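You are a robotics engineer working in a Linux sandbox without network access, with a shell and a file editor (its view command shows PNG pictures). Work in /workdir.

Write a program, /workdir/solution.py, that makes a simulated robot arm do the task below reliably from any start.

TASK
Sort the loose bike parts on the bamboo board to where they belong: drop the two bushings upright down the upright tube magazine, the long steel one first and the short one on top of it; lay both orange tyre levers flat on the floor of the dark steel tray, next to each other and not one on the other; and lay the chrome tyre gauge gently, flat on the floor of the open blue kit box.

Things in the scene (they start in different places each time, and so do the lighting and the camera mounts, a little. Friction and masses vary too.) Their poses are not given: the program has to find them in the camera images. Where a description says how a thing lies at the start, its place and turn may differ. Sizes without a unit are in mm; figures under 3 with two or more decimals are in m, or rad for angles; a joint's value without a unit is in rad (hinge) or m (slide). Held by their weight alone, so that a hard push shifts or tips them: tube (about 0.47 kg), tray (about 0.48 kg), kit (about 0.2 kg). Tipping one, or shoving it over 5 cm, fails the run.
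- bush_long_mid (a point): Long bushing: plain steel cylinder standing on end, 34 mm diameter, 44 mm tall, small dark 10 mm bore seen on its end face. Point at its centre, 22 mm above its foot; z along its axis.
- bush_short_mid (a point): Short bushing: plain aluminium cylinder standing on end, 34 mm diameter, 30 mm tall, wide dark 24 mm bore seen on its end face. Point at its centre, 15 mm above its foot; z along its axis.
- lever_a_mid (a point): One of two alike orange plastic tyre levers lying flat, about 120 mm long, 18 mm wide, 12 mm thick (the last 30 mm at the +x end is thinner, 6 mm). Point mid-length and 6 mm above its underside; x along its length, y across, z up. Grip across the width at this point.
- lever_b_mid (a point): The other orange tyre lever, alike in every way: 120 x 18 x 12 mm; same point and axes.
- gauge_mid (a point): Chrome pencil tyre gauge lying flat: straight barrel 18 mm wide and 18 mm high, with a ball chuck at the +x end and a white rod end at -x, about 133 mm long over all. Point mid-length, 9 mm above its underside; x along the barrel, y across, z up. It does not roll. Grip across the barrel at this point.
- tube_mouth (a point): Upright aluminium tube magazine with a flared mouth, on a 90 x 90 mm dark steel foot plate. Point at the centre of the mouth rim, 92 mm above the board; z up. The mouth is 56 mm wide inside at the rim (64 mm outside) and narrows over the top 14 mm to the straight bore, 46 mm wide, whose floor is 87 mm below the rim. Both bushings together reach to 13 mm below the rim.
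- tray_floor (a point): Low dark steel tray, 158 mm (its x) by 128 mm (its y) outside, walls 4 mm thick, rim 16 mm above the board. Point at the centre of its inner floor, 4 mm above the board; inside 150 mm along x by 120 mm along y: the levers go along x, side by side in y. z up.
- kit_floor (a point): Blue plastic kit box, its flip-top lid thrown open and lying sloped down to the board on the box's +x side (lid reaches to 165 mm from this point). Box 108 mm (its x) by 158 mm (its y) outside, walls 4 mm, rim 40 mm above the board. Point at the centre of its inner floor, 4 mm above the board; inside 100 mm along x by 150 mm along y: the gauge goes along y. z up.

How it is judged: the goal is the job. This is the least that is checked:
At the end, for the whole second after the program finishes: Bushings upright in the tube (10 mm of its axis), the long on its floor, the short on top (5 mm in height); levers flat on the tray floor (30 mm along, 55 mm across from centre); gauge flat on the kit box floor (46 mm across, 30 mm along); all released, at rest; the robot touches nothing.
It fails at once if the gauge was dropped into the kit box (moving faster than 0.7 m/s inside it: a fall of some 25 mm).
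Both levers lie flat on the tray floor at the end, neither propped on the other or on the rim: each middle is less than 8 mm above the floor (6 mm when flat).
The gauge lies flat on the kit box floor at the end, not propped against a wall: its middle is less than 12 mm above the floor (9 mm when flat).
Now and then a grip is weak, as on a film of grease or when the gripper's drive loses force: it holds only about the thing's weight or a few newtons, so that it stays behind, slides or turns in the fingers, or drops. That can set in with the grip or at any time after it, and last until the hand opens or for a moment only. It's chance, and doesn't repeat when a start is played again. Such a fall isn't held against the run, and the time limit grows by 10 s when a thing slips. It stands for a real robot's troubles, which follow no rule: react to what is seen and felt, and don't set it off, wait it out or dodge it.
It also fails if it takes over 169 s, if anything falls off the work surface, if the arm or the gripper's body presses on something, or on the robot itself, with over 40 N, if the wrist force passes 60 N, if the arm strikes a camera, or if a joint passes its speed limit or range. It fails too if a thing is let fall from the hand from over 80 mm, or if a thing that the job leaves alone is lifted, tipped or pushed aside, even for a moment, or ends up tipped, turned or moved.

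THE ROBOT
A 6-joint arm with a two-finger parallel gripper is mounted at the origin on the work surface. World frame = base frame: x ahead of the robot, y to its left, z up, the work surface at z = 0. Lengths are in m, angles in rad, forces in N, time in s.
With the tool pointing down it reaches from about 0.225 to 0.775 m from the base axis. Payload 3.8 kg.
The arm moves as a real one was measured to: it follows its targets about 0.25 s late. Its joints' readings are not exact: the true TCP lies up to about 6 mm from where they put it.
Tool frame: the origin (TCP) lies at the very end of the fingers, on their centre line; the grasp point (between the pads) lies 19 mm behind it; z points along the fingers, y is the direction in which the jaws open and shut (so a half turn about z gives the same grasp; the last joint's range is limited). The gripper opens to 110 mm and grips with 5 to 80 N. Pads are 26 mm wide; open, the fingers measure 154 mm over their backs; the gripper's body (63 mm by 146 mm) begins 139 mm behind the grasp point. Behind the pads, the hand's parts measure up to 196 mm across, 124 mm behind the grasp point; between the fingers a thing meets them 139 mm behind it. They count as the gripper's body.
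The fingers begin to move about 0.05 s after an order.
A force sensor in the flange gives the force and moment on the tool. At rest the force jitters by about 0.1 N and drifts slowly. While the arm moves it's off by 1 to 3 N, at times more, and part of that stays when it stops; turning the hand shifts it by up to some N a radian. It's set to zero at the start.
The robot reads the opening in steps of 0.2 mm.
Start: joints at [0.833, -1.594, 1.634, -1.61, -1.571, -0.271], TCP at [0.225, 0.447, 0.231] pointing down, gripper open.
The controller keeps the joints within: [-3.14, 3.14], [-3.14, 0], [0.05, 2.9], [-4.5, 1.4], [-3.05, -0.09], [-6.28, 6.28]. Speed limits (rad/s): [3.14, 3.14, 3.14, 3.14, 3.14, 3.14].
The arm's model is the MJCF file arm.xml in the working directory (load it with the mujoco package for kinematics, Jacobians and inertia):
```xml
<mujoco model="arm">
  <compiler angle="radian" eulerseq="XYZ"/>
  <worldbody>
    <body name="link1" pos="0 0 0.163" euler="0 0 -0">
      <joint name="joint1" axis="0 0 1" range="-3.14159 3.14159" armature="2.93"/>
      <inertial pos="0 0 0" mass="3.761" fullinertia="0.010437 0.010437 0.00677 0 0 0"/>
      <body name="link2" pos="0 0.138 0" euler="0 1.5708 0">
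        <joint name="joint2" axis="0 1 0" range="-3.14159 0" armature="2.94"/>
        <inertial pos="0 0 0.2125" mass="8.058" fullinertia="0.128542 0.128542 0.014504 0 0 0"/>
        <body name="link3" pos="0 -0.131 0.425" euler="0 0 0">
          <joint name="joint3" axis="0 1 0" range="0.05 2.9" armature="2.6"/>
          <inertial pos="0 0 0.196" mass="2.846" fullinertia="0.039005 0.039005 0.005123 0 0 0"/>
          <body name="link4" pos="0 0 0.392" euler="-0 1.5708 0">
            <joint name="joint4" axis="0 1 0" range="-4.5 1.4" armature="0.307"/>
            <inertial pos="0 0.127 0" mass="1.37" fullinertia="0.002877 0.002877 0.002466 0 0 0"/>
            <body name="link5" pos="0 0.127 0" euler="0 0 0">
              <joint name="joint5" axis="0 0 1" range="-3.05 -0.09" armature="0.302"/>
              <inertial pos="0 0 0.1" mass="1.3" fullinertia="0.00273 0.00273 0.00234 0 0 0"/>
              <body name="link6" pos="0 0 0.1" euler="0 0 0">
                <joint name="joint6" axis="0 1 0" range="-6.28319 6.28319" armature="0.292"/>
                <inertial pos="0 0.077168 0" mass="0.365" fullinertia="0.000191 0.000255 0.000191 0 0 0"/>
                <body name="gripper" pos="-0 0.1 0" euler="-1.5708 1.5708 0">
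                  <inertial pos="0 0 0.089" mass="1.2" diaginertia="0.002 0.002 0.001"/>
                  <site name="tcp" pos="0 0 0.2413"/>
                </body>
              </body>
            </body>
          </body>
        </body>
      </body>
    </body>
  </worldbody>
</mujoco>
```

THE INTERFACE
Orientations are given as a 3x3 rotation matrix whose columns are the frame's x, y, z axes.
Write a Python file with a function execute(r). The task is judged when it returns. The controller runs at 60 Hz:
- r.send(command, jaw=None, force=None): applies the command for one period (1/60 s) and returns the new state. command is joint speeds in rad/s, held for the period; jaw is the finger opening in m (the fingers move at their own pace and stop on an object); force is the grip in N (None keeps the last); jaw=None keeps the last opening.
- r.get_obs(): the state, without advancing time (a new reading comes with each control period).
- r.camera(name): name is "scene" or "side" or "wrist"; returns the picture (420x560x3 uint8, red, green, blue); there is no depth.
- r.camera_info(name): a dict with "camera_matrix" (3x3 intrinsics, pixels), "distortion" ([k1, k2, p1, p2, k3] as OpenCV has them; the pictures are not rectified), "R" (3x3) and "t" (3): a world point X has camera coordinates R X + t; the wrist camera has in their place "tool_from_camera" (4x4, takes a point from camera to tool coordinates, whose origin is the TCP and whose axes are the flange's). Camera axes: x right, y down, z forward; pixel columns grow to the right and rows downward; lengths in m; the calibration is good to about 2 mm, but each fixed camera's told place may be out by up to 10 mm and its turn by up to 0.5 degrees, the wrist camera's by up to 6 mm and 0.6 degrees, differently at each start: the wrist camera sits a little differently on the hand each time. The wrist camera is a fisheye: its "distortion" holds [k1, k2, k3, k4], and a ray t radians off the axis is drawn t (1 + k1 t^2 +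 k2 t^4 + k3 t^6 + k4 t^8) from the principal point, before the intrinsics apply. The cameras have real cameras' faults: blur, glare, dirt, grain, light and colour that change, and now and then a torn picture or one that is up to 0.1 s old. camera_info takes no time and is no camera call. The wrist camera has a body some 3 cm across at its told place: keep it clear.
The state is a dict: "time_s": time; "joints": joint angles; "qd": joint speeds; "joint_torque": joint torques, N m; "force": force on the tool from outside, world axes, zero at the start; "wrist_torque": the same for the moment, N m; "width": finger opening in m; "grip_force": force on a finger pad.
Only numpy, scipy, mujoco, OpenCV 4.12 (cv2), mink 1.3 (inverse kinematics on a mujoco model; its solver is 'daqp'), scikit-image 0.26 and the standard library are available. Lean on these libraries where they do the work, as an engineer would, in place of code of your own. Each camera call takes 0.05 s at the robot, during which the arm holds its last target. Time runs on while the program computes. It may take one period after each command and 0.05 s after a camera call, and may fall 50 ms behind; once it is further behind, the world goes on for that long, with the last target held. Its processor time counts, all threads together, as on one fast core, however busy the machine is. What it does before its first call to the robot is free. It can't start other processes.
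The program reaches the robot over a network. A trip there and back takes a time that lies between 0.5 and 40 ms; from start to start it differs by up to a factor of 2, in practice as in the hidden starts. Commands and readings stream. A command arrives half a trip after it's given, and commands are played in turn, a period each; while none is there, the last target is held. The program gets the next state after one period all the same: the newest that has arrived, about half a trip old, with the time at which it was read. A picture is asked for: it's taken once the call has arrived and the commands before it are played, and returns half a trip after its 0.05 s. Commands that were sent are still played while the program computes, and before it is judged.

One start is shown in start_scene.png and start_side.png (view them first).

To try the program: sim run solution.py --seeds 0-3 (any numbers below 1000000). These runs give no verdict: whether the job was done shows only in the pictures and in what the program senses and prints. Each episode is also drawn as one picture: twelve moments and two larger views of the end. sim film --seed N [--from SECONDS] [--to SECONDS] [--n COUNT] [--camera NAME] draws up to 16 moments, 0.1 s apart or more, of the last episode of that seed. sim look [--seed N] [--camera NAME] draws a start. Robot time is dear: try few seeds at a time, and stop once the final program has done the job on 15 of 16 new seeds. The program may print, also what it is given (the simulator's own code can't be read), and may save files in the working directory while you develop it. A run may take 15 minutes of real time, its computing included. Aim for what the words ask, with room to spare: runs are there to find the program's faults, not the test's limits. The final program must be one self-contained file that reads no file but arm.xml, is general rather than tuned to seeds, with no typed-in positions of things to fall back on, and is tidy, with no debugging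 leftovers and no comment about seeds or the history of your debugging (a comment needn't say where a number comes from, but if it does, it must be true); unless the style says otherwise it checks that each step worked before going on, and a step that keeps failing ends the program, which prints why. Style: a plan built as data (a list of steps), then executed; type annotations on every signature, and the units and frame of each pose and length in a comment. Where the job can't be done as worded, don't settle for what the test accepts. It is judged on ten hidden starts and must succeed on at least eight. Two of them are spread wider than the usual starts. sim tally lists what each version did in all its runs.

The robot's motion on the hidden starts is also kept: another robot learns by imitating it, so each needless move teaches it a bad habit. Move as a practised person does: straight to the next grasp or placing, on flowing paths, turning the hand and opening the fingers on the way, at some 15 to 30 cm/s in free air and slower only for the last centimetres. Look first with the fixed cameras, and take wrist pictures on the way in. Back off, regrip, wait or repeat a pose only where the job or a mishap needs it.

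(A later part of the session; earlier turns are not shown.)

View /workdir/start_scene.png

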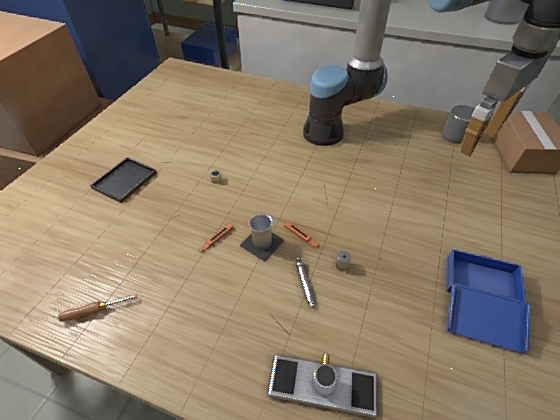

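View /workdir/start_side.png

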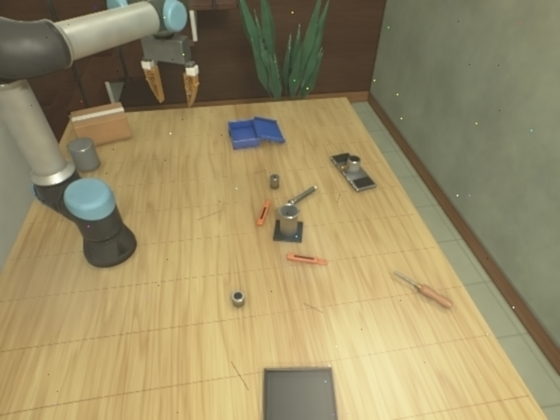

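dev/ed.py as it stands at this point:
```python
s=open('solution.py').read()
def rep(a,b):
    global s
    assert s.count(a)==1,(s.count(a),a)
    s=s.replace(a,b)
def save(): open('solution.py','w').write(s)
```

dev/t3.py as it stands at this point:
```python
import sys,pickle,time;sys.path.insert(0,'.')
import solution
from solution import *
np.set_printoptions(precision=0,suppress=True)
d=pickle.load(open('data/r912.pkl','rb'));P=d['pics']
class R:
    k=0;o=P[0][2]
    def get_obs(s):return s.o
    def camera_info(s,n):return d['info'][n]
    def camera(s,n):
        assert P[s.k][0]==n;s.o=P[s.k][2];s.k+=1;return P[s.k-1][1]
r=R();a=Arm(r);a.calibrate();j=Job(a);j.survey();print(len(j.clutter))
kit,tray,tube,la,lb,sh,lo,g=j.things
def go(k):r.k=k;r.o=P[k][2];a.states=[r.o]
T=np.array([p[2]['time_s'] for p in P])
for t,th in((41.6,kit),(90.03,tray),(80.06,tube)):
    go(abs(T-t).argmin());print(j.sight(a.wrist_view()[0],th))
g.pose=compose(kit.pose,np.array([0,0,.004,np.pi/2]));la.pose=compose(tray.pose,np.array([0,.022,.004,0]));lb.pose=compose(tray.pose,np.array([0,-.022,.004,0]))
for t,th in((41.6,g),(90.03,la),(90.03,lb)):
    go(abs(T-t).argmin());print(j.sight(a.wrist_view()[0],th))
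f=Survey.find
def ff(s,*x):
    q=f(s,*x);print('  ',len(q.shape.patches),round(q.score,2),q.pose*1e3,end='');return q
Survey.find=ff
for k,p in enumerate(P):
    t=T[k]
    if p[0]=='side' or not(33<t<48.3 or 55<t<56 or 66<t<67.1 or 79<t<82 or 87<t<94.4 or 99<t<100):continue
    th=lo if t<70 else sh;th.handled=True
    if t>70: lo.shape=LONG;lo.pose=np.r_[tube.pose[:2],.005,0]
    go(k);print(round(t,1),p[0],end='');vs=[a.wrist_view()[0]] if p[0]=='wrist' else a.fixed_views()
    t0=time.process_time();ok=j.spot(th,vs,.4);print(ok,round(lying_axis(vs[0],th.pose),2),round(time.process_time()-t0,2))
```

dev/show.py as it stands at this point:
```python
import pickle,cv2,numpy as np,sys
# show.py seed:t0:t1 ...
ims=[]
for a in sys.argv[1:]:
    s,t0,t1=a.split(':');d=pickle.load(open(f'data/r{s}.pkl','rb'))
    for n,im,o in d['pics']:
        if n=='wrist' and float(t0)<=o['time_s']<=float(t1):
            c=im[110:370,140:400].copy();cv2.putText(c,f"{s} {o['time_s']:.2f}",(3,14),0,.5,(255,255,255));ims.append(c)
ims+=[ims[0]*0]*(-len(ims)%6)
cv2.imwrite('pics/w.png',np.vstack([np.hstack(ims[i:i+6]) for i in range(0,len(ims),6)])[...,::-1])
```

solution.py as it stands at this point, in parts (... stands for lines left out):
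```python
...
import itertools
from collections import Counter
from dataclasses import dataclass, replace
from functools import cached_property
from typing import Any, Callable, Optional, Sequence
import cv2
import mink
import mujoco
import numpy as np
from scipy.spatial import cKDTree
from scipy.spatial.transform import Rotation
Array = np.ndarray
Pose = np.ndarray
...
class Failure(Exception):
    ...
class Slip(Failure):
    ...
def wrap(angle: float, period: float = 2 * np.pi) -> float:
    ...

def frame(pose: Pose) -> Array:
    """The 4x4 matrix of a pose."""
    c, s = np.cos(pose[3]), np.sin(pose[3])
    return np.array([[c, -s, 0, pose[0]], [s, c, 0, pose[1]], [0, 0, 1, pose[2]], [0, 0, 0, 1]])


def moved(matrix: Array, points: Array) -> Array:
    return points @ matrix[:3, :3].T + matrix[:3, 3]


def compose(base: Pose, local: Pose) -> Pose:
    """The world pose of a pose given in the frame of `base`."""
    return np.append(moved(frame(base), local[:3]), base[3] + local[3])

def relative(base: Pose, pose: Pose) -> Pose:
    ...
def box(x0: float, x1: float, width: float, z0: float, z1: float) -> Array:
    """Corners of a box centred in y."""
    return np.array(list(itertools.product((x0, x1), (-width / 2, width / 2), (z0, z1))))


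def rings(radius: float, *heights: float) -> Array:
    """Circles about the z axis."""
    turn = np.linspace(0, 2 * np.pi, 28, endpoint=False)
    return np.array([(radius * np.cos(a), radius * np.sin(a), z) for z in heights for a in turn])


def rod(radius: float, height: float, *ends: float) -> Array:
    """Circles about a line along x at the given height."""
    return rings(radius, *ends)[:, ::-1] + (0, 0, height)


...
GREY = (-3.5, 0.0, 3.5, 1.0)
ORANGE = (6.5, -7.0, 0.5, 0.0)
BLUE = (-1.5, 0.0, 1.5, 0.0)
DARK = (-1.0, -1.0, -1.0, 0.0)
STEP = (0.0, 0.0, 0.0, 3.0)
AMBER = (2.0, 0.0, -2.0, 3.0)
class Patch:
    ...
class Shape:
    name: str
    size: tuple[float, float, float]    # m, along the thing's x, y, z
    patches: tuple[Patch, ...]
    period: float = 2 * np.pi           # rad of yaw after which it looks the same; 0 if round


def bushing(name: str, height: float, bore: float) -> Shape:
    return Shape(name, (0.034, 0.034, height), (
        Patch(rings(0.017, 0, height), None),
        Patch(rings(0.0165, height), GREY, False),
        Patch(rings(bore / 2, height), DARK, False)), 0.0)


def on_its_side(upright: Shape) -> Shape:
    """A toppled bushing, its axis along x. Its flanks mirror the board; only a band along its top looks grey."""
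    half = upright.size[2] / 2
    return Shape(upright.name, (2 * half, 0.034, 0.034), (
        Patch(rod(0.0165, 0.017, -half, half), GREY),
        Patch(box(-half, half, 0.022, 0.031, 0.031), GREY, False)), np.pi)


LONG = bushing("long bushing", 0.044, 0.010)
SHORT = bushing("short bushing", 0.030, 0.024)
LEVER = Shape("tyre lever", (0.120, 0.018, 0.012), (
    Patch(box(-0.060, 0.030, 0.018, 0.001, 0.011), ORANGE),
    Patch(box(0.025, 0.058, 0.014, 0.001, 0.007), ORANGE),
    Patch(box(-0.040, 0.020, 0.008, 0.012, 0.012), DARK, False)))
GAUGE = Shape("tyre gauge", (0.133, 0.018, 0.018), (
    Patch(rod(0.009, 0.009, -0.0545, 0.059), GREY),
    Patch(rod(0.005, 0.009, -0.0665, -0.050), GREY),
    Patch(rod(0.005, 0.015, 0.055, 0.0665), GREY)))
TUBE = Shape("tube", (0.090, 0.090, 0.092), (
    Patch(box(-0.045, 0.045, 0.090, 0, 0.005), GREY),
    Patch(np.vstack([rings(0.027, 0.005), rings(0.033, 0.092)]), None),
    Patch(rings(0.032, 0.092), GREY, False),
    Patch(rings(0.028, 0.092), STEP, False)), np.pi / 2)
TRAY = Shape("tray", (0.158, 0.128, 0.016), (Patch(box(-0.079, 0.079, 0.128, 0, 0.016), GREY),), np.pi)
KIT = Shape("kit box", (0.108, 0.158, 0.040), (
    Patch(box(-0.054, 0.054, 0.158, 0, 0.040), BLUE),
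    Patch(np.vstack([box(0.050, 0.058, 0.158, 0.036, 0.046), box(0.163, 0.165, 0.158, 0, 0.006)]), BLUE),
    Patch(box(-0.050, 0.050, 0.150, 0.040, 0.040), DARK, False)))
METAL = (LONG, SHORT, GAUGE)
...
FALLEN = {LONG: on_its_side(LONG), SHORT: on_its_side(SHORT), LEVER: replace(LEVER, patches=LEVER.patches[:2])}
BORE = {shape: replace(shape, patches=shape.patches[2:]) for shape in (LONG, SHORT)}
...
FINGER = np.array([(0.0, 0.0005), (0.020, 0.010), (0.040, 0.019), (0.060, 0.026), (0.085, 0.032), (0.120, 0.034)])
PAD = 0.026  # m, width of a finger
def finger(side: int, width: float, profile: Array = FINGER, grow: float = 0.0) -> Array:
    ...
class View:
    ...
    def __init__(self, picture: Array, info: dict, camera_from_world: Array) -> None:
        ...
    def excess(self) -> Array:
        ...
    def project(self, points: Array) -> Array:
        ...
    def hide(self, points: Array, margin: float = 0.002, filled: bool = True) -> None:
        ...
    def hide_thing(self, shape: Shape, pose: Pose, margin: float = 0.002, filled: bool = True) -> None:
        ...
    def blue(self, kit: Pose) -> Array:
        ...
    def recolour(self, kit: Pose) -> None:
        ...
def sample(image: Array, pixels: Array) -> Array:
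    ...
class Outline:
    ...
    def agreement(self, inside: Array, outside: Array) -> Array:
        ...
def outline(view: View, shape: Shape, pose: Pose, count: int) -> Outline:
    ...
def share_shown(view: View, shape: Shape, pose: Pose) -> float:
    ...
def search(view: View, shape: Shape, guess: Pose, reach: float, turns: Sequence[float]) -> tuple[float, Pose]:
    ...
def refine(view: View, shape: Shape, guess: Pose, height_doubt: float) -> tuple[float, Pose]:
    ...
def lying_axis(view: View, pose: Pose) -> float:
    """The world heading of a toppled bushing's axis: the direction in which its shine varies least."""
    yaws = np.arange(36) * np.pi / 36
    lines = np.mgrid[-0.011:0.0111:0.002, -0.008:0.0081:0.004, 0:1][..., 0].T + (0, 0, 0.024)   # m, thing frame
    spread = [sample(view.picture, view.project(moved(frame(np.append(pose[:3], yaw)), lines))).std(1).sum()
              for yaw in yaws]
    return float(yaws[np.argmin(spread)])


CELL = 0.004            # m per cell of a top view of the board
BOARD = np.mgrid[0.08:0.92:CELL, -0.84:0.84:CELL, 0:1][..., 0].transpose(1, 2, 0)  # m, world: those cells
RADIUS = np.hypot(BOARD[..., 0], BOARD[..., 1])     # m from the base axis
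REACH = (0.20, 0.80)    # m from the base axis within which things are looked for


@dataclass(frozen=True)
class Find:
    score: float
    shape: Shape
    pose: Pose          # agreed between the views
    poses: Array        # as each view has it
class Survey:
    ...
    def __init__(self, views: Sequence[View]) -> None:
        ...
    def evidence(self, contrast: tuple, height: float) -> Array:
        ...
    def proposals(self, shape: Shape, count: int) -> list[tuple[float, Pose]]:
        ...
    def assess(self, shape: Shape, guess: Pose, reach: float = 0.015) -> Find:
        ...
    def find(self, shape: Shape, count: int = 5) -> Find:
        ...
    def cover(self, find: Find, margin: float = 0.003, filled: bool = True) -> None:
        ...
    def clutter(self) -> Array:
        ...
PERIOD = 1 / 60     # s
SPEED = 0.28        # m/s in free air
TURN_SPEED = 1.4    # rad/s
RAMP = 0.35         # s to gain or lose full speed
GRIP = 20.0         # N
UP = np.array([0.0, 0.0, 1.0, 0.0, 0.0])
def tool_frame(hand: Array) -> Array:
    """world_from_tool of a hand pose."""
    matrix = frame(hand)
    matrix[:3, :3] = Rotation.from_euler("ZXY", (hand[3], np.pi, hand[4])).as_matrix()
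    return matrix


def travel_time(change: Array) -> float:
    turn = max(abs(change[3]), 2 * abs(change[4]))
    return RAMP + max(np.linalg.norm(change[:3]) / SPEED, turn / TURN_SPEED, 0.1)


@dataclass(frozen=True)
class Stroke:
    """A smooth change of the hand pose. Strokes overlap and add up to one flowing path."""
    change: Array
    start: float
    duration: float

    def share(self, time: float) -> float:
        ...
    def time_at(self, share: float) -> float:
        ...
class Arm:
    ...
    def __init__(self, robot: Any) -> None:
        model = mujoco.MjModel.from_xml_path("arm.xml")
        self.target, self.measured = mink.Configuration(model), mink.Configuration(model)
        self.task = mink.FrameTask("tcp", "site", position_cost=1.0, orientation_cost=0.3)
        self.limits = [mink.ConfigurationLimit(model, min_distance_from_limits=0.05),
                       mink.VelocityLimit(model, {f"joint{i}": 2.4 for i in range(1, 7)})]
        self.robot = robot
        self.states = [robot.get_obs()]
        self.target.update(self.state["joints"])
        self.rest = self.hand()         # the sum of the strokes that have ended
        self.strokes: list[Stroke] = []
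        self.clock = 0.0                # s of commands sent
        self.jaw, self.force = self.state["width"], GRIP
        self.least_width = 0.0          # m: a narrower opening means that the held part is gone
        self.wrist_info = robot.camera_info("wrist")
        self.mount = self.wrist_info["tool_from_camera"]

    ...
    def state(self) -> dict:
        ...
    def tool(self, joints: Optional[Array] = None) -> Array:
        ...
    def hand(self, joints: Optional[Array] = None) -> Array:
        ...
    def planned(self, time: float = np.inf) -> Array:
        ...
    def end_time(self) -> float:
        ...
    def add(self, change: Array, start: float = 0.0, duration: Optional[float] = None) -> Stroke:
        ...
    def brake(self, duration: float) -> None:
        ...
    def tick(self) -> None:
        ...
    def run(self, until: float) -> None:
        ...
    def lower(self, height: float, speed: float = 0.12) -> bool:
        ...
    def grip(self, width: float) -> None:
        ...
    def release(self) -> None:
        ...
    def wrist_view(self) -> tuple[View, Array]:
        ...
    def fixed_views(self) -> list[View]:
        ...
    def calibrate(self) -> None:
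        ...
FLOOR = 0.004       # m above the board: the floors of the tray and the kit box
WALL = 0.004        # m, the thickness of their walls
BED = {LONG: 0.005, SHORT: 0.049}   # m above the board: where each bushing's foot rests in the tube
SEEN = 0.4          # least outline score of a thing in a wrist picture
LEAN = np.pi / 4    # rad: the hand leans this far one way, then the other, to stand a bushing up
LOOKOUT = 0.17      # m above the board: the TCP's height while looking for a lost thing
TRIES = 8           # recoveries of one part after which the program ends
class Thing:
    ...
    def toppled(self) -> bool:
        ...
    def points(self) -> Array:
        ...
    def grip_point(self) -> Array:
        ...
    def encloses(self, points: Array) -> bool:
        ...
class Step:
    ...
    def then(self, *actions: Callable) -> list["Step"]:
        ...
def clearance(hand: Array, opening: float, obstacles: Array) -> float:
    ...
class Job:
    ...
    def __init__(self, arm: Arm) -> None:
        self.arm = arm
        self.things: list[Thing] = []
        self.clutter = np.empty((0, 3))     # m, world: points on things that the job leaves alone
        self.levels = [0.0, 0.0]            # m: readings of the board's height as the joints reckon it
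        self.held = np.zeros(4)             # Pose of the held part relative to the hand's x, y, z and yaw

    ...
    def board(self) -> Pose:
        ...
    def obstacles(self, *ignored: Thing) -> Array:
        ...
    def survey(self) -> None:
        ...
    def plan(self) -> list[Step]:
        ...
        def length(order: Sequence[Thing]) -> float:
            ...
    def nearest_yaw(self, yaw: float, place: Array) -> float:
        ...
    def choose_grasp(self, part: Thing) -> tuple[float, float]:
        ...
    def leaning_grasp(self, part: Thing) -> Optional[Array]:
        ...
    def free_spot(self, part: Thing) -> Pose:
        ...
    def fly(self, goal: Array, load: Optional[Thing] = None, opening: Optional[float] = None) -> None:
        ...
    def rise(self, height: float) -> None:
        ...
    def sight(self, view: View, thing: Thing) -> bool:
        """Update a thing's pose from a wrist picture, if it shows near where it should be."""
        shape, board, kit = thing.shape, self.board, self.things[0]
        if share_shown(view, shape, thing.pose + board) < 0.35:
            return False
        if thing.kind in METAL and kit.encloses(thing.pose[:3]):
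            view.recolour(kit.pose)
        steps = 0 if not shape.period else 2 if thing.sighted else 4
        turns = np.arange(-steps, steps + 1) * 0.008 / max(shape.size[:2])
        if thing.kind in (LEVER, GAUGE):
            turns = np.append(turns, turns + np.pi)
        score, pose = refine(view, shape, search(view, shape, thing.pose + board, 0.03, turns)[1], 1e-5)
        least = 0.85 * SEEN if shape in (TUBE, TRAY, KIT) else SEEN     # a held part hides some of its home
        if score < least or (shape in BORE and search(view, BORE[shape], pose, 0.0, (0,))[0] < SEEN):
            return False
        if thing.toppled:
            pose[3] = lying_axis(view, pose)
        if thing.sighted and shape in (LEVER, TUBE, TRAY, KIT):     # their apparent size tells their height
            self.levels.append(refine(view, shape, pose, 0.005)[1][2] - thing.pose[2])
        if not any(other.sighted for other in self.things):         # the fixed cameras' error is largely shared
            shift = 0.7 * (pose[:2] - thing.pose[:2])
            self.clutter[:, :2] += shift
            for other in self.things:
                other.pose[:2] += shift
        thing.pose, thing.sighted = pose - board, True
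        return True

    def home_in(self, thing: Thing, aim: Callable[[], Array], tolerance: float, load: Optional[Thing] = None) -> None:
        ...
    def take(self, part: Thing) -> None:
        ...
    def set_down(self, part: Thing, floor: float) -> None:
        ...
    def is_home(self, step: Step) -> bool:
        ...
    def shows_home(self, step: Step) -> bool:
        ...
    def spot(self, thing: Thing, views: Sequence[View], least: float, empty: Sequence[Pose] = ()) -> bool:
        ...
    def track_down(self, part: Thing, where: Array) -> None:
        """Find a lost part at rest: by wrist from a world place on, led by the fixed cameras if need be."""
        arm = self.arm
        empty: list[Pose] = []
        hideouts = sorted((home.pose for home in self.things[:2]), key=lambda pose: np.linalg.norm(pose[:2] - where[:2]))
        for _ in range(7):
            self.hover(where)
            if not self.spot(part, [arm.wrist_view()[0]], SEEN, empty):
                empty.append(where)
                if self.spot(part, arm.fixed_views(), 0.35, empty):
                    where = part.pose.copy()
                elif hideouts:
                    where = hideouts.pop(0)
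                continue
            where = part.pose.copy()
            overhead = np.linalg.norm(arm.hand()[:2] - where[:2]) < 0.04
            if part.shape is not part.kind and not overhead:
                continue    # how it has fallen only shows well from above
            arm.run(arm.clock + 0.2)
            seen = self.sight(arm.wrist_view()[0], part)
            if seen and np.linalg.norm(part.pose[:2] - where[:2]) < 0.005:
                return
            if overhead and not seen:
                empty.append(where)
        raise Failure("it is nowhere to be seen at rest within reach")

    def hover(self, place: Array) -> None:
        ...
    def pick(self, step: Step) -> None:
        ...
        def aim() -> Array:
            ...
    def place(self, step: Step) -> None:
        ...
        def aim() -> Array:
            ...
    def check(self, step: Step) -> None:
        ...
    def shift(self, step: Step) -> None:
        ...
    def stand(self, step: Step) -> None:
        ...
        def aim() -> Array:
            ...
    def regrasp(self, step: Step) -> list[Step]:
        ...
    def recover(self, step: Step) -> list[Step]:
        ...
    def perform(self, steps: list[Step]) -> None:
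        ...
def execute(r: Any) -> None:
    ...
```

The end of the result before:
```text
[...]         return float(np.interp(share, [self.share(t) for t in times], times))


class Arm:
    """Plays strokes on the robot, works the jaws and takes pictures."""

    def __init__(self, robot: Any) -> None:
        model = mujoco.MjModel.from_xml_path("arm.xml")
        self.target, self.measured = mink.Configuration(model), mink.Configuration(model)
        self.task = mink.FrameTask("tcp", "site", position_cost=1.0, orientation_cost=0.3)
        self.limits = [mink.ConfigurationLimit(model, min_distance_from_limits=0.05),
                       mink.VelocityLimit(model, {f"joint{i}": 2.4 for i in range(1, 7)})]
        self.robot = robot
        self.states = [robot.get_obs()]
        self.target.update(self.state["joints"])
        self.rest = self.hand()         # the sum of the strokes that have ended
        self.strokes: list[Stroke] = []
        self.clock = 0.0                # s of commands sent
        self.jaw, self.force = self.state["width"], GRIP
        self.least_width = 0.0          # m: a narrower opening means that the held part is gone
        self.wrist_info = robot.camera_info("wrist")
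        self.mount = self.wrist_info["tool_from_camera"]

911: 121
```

```bash
cd /workdir; PYTHONPATH=dev python - <<'E'
from ed import *
rep("shift = 0.7 * (pose[:2] - thing.pose[:2])","shift = np.clip(0.5 * (pose[:2] - thing.pose[:2]), -0.008, 0.008)")
rep('''        hideouts = sorted((home.pose for home in self.things[:2]), key=lambda pose: np.linalg.norm(pose[:2] - where[:2]))''','''        hideouts = sorted((home.pose for home in self.things if home.kind in (KIT, TRAY)),
                          key=lambda pose: np.linalg.norm(pose[:2] - where[:2]))''')
rep('LONG = bushing("long','# Sizes and patches in m, each in its own thing frame.\nLONG = bushing("long')
rep('''def bushing(name: str, height: float, bore: float) -> Shape:
''','''def bushing(name: str, height: float, bore: float) -> Shape:
    """An upright bushing, from its height and its bore's diameter in m."""
''')
rep('''def moved(matrix: Array, points: Array) -> Array:
''','''def moved(matrix: Array, points: Array) -> Array:
    """Points (m) taken from one frame to another by a rigid transform."""
''')
rep("Corners of a box centred in y.","Corners (m) of a box centred in y.")
rep("Circles about the z axis.","Points (m) on circles about the z axis.")
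rep("Circles about a line along x","Points (m) on circles about a line along x")
rep("# agreed between the views","# world, agreed between the views")
rep("# as each view has it","# world, as each view has it")
rep('''    change: Array
    start: float
    duration: float

    def share(self, time: float) -> float:
''','''    change: Array       # of the hand pose: m and rad, world
    start: float        # s, on the arm's clock
    duration: float     # s

    def share(self, time: float) -> float:
        """How much of the change is made by a time: the speed ramps up, holds and ramps down."""
''')
rep("# the sum of the strokes that have ended","# hand pose after the strokes that have ended")
rep('''self.things: list[Thing] = []''','''self.things: list[Thing] = []       # in the order of the survey''')
save()
E
sed -n '/^class Job/,$p' solution.py | awk 'length>120'; python -c "import solution"; md5sum solution.py; sim run solution.py --seeds 1000-1003 | sed 's/(forces[^)]*)//'
```

```text
c4c448c329dd5e9a53e0d696ec2ddf7f  solution.py
seed 1000: ran (35.48 s, 0.82 s of it while the program computed)
  peaks : {'wrist_N': 6.81, 'joint_speed': 0.38}
  printed:
    Done: each part was seen in its place.
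seed 1001: ran (39.25 s, 0.78 s of it while the program computed)
  peaks : {'wrist_N': 3.08, 'joint_speed': 0.39}
  printed:
    Recovering from the place of the tyre lever: it slipped out of the fingers
    Done: each part was seen in its place.
seed 1002: ran (34.47 s, 0.82 s of it while the program computed)
  peaks : {'wrist_N': 3.76, 'joint_speed': 0.53}
  printed:
    Done: each part was seen in its place.
seed 1003: ran (35.09 s, 0.79 s of it while the program computed)
  peaks : {'wrist_N': 4.29, 'joint_speed': 0.27}
  printed:
    Done: each part was seen in its place.
seed 1000 drawn, picture: /workdir/pics/film_94_1000.png
seed 1001 drawn, picture: /workdir/pics/film_94_1001.png
seed 1002 drawn, picture: /workdir/pics/film_94_1002.png
seed 1003 drawn, picture: /workdir/pics/film_94_1003.png
4 run
```

```bash
cd /workdir; sim run solution.py --seeds 1004-1007 | sed 's/(forces[^)]*)//' | grep -v -E "drawn|printed"; cat > dev/ends.py <<'E'
import cv2,glob,sys,numpy as np,os
ims=[]
for s in range(int(sys.argv[1]),int(sys.argv[2])+1):
    im=cv2.imread(max(glob.glob(f'pics/film_*_{s}.png'),key=os.path.getmtime))[675:]
    im=np.hstack([im[:,130:470],im[:,760:]]);im=cv2.resize(im,None,fx=1.15,fy=1.1);cv2.putText(im,str(s),(5,30),0,.8,(255,255,255),2);ims.append(im)
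cv2.imwrite('pics/w.png',np.vstack([np.hstack(ims[i:i+2]) for i in range(0,len(ims),2)]))
E
python dev/ends.py 1000 1007
```

View /workdir/pics/w.png

```text
seed 1004: ran (35.44 s, 0.74 s of it while the program computed)
  peaks : {'wrist_N': 10.55, 'joint_speed': 0.37}
    Done: each part was seen in its place.
seed 1005: ran (37.7 s, 0.74 s of it while the program computed)
  peaks : {'wrist_N': 3.43, 'joint_speed': 0.41}
    Done: each part was seen in its place.
seed 1006: ran (37.2 s, 0.8 s of it while the program computed)
  peaks : {'wrist_N': 8.83, 'joint_speed': 0.54}
    Done: each part was seen in its place.
seed 1007: ran (39.72 s, 0.78 s of it while the program computed)
  peaks : {'wrist_N': 3.23, 'joint_speed': 0.44}
    Recovering from the place of the long bushing: it slipped out of the fingers
    Done: each part was seen in its place.
4 run
```

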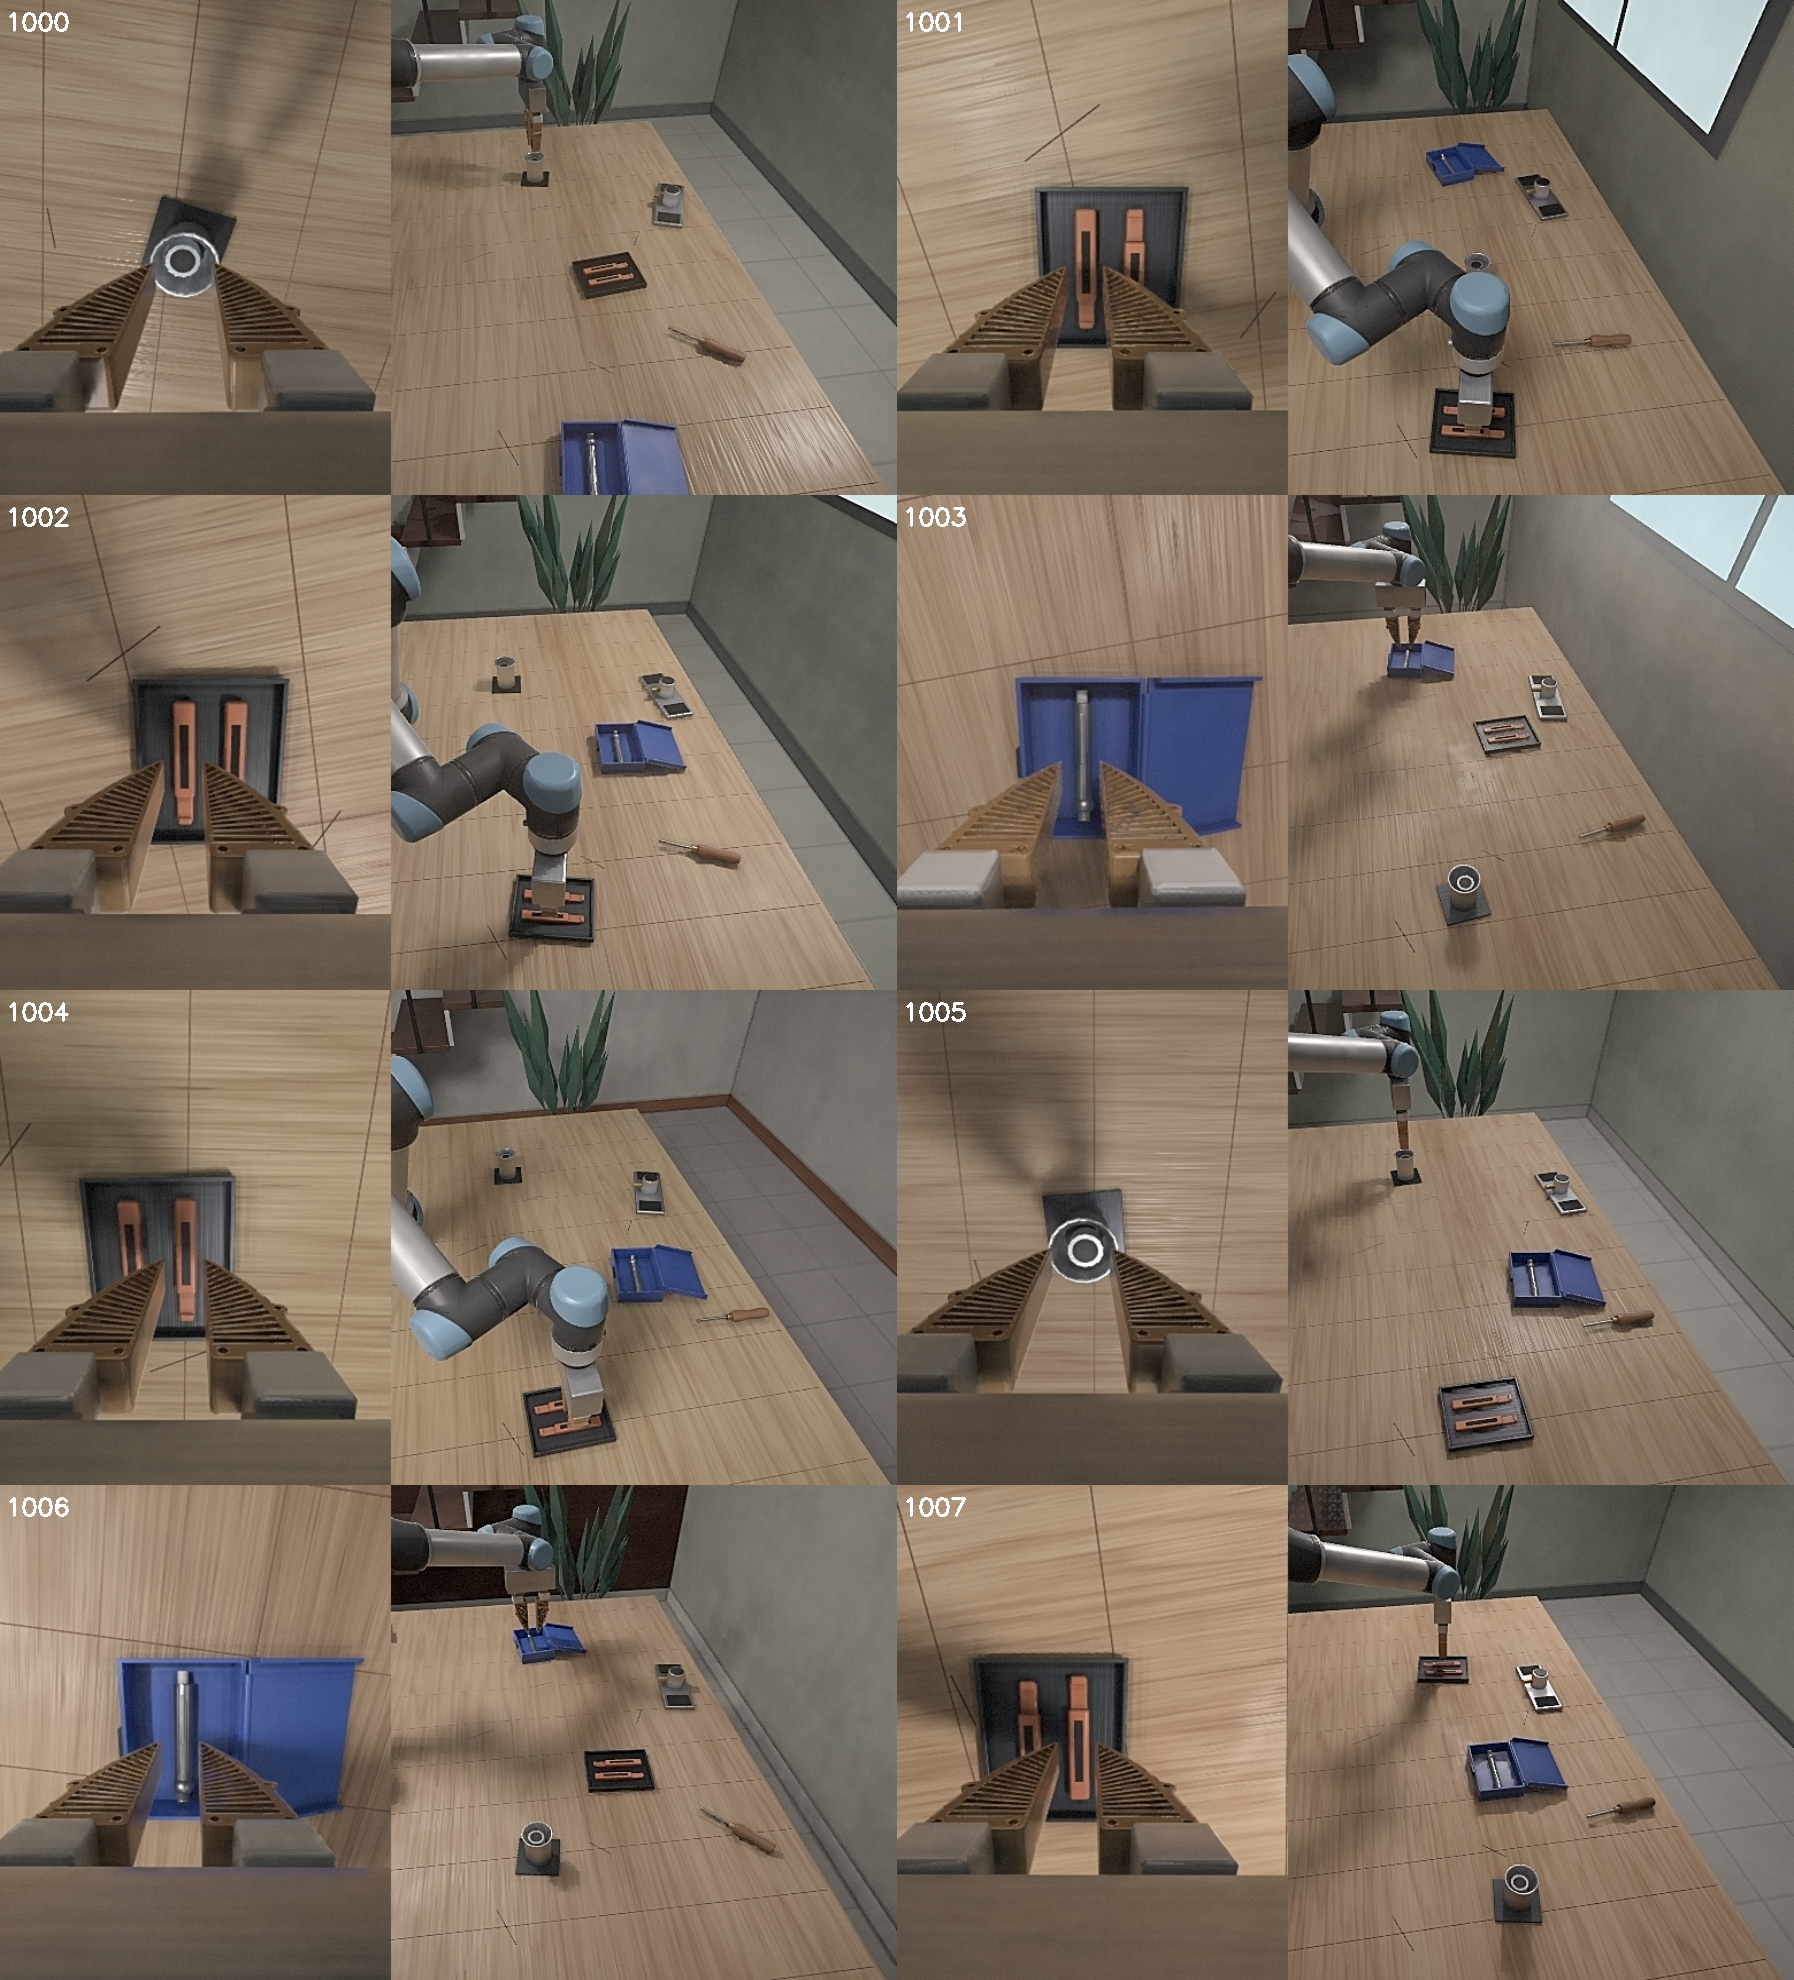

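```bash
cd /workdir; for r in 1008-1011 1012-1015; do sim run solution.py --seeds $r | sed 's/(forces[^)]*)//' | grep -v -E "drawn|printed"; done; python dev/ends.py 1008 1015
```

View /workdir/pics/w.png

```text
seed 1008: ran (39.59 s, 0.76 s of it while the program computed)
  peaks : {'wrist_N': 12.28, 'joint_speed': 0.56}
    Done: each part was seen in its place.
seed 1009: ran (35.85 s, 0.8 s of it while the program computed)
  peaks : {'wrist_N': 4.19, 'joint_speed': 0.34}
    Done: each part was seen in its place.
seed 1010: ran (39.84 s, 0.81 s of it while the program computed)
  peaks : {'wrist_N': 16.59, 'joint_speed': 0.55}
    Done: each part was seen in its place.
seed 1011: ran (36.36 s, 0.73 s of it while the program computed)
  peaks : {'wrist_N': 3.92, 'joint_speed': 0.39}
    Done: each part was seen in its place.
4 run
seed 1012: ran (35.18 s, 0.74 s of it while the program computed)
  peaks : {'wrist_N': 3.75, 'joint_speed': 0.54}
    Done: each part was seen in its place.
seed 1013: ran (33.82 s, 0.72 s of it while the program computed)
  peaks : {'wrist_N': 3.78, 'joint_speed': 0.57}
    Done: each part was seen in its place.
seed 1014: ran (34.94 s, 0.77 s of it while the program computed)
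  peaks : {'wrist_N': 3.34, 'joint_speed': 0.54}
    Done: each part was seen in its place.
seed 1015: ran (34.53 s, 0.73 s of it while the program computed)
  peaks : {'wrist_N': 26.44, 'joint_speed': 0.3}
    Done: each part was seen in its place.
4 run
```

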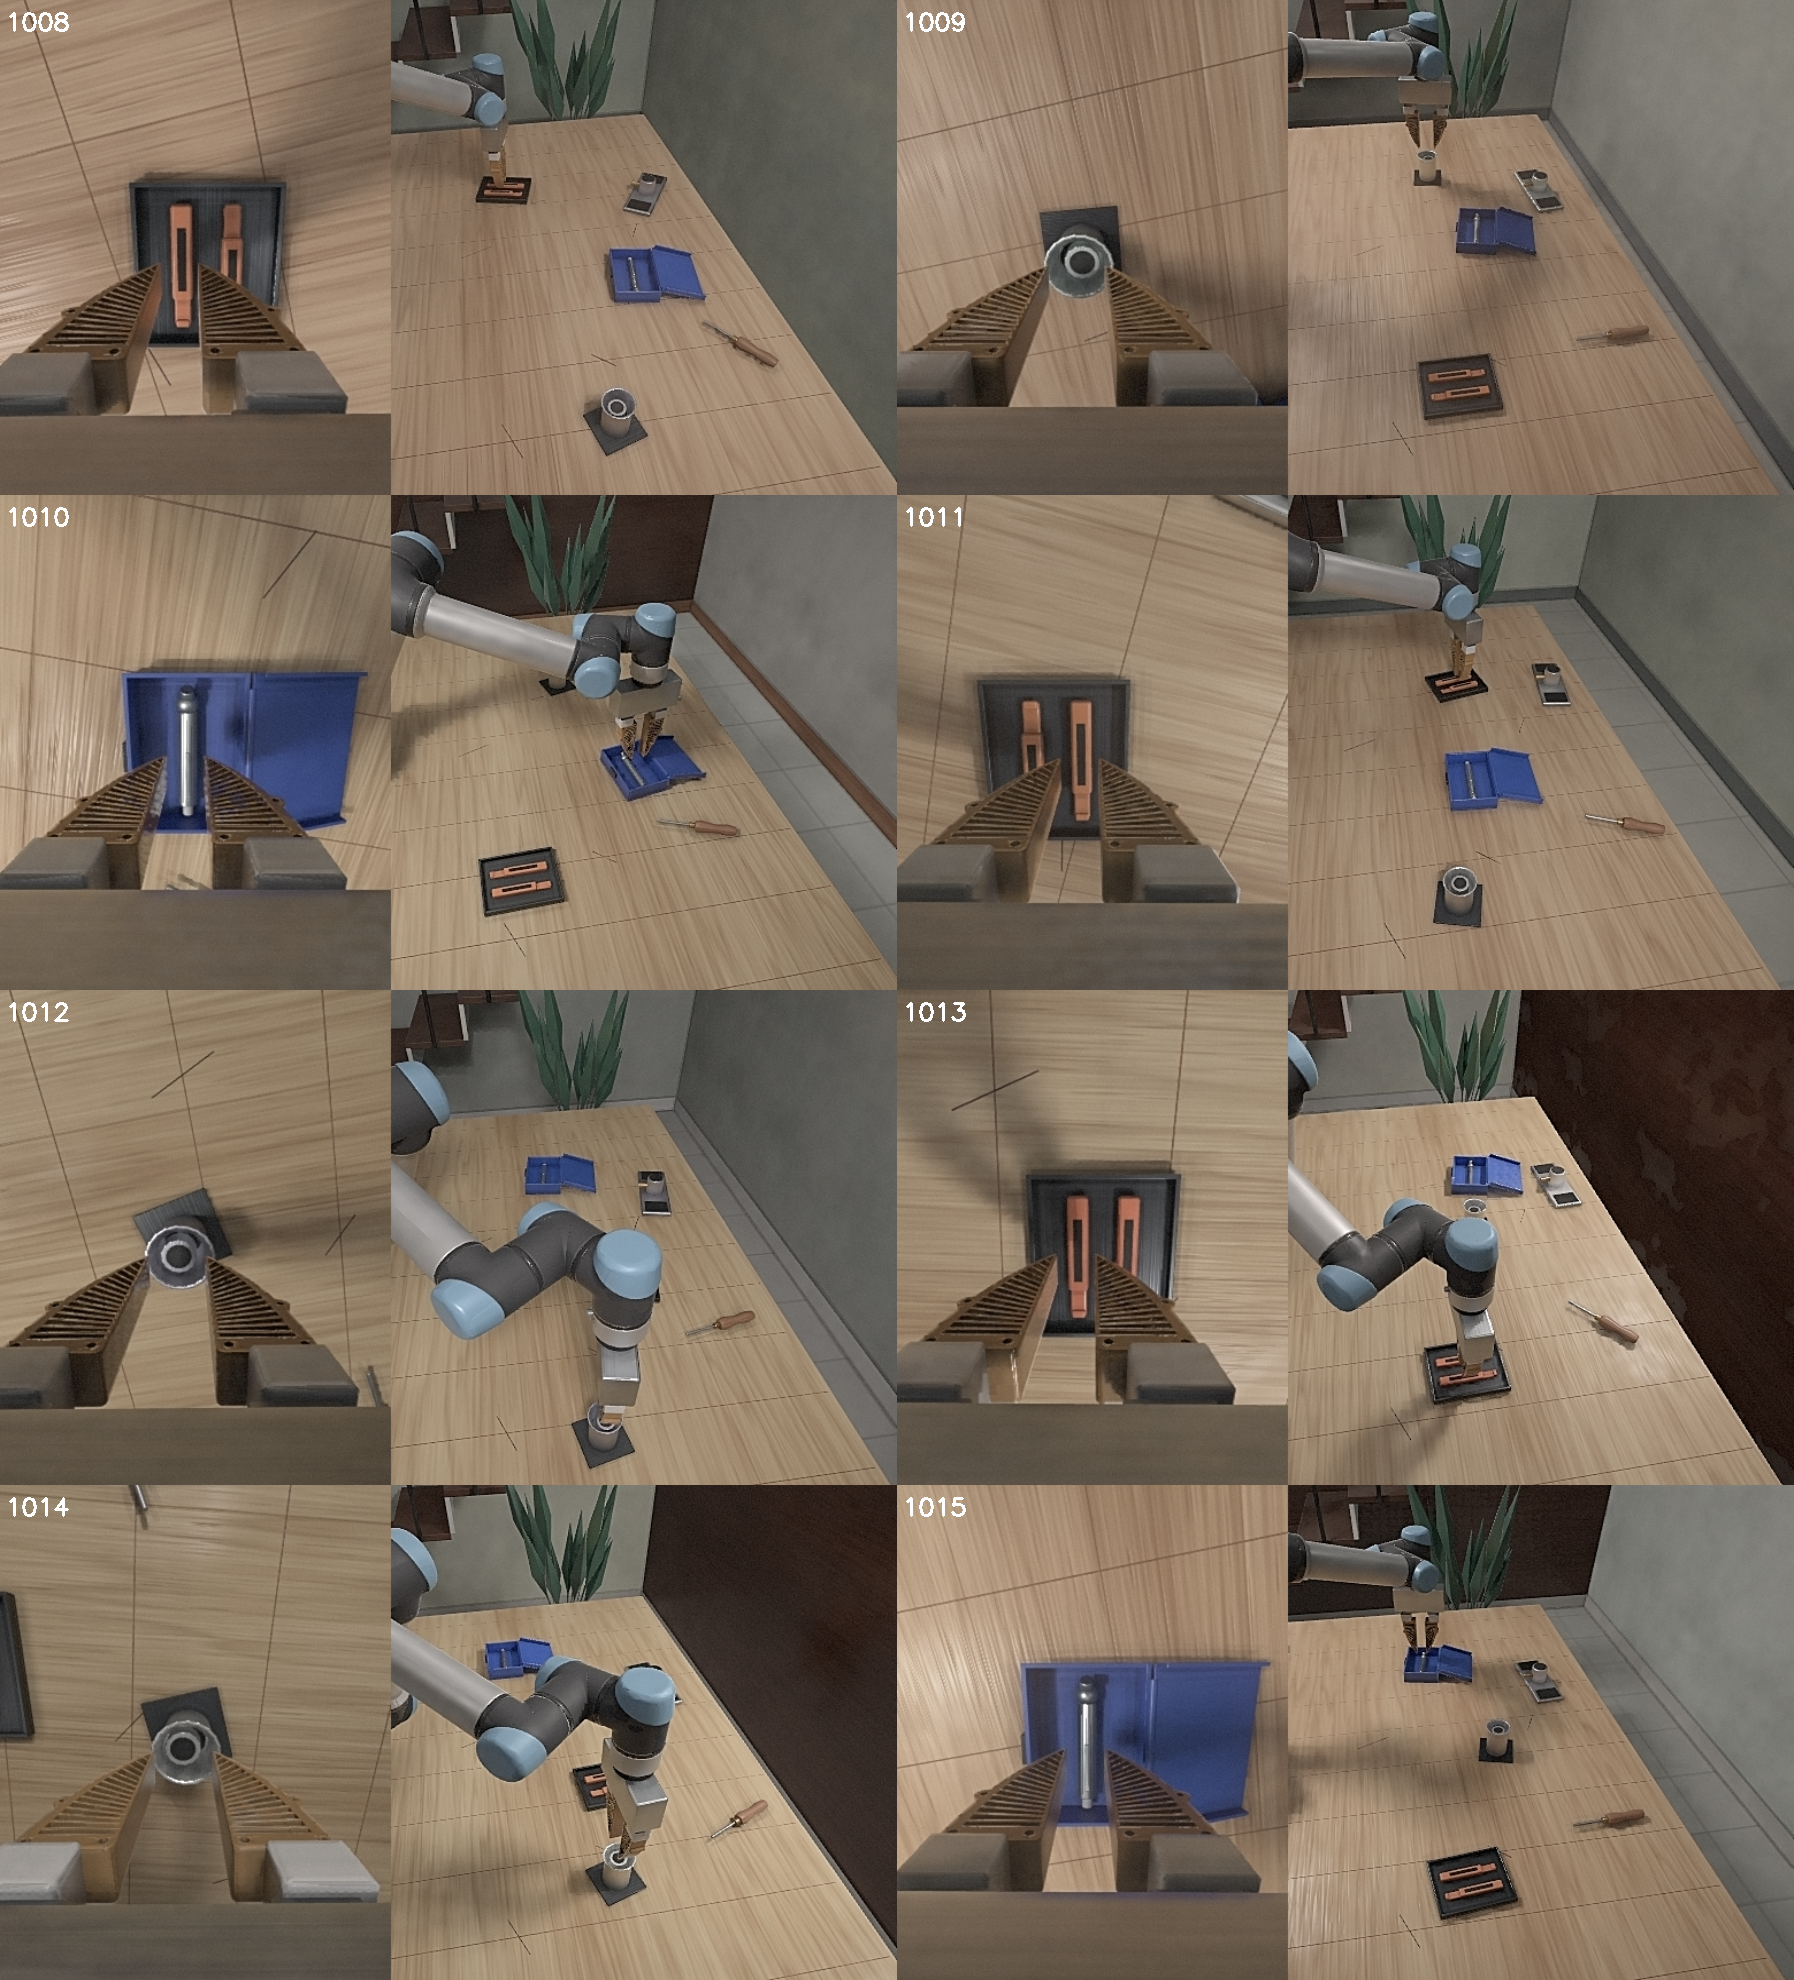

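```bash
cd /workdir; md5sum solution.py; grep -n -i -E "seed|DBG|pickle|open\(|print\(" solution.py; python - <<'E'
import ast
t=ast.parse(open('solution.py').read())
print([f.name for f in ast.walk(t) if isinstance(f,ast.FunctionDef) and (f.returns is None or any(a.annotation is None and a.arg!='self' for a in f.args.args))])
E
sim tally | tail -5; rm -rf data __pycache__ dev/__pycache__
```

```text
c4c448c329dd5e9a53e0d696ec2ddf7f  solution.py
1064:                print(f"Recovering from the {report}")
1076:        print("Done: each part was seen in its place.")
1078:        print(f"Stopped: {failure}")
[]
version 22, dev/r_104.py: 1 runs, on seeds 104; peak wrist force 3 N, highest fall 36 mm, largest shift of a thing to be left alone 0 mm
version 23, dev/r_105.py: 1 runs, on seeds 105; peak wrist force 4 N, highest fall 44 mm, largest shift of a thing to be left alone 0 mm
version 24, dev/r_103.py: 1 runs, on seeds 103; peak wrist force 18 N, highest fall 32 mm, largest shift of a thing to be left alone 0 mm
version 25, dev/probe.py: 48 runs, on seeds 200-247; peak wrist force 0 N, highest fall 0 mm, largest shift of a thing to be left alone 0 mm
version 26, solution.py as it stands: 16 runs, on seeds 1000-1015; peak wrist force 26 N, highest fall 46 mm, largest shift of a thing to be left alone 0 mm
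```

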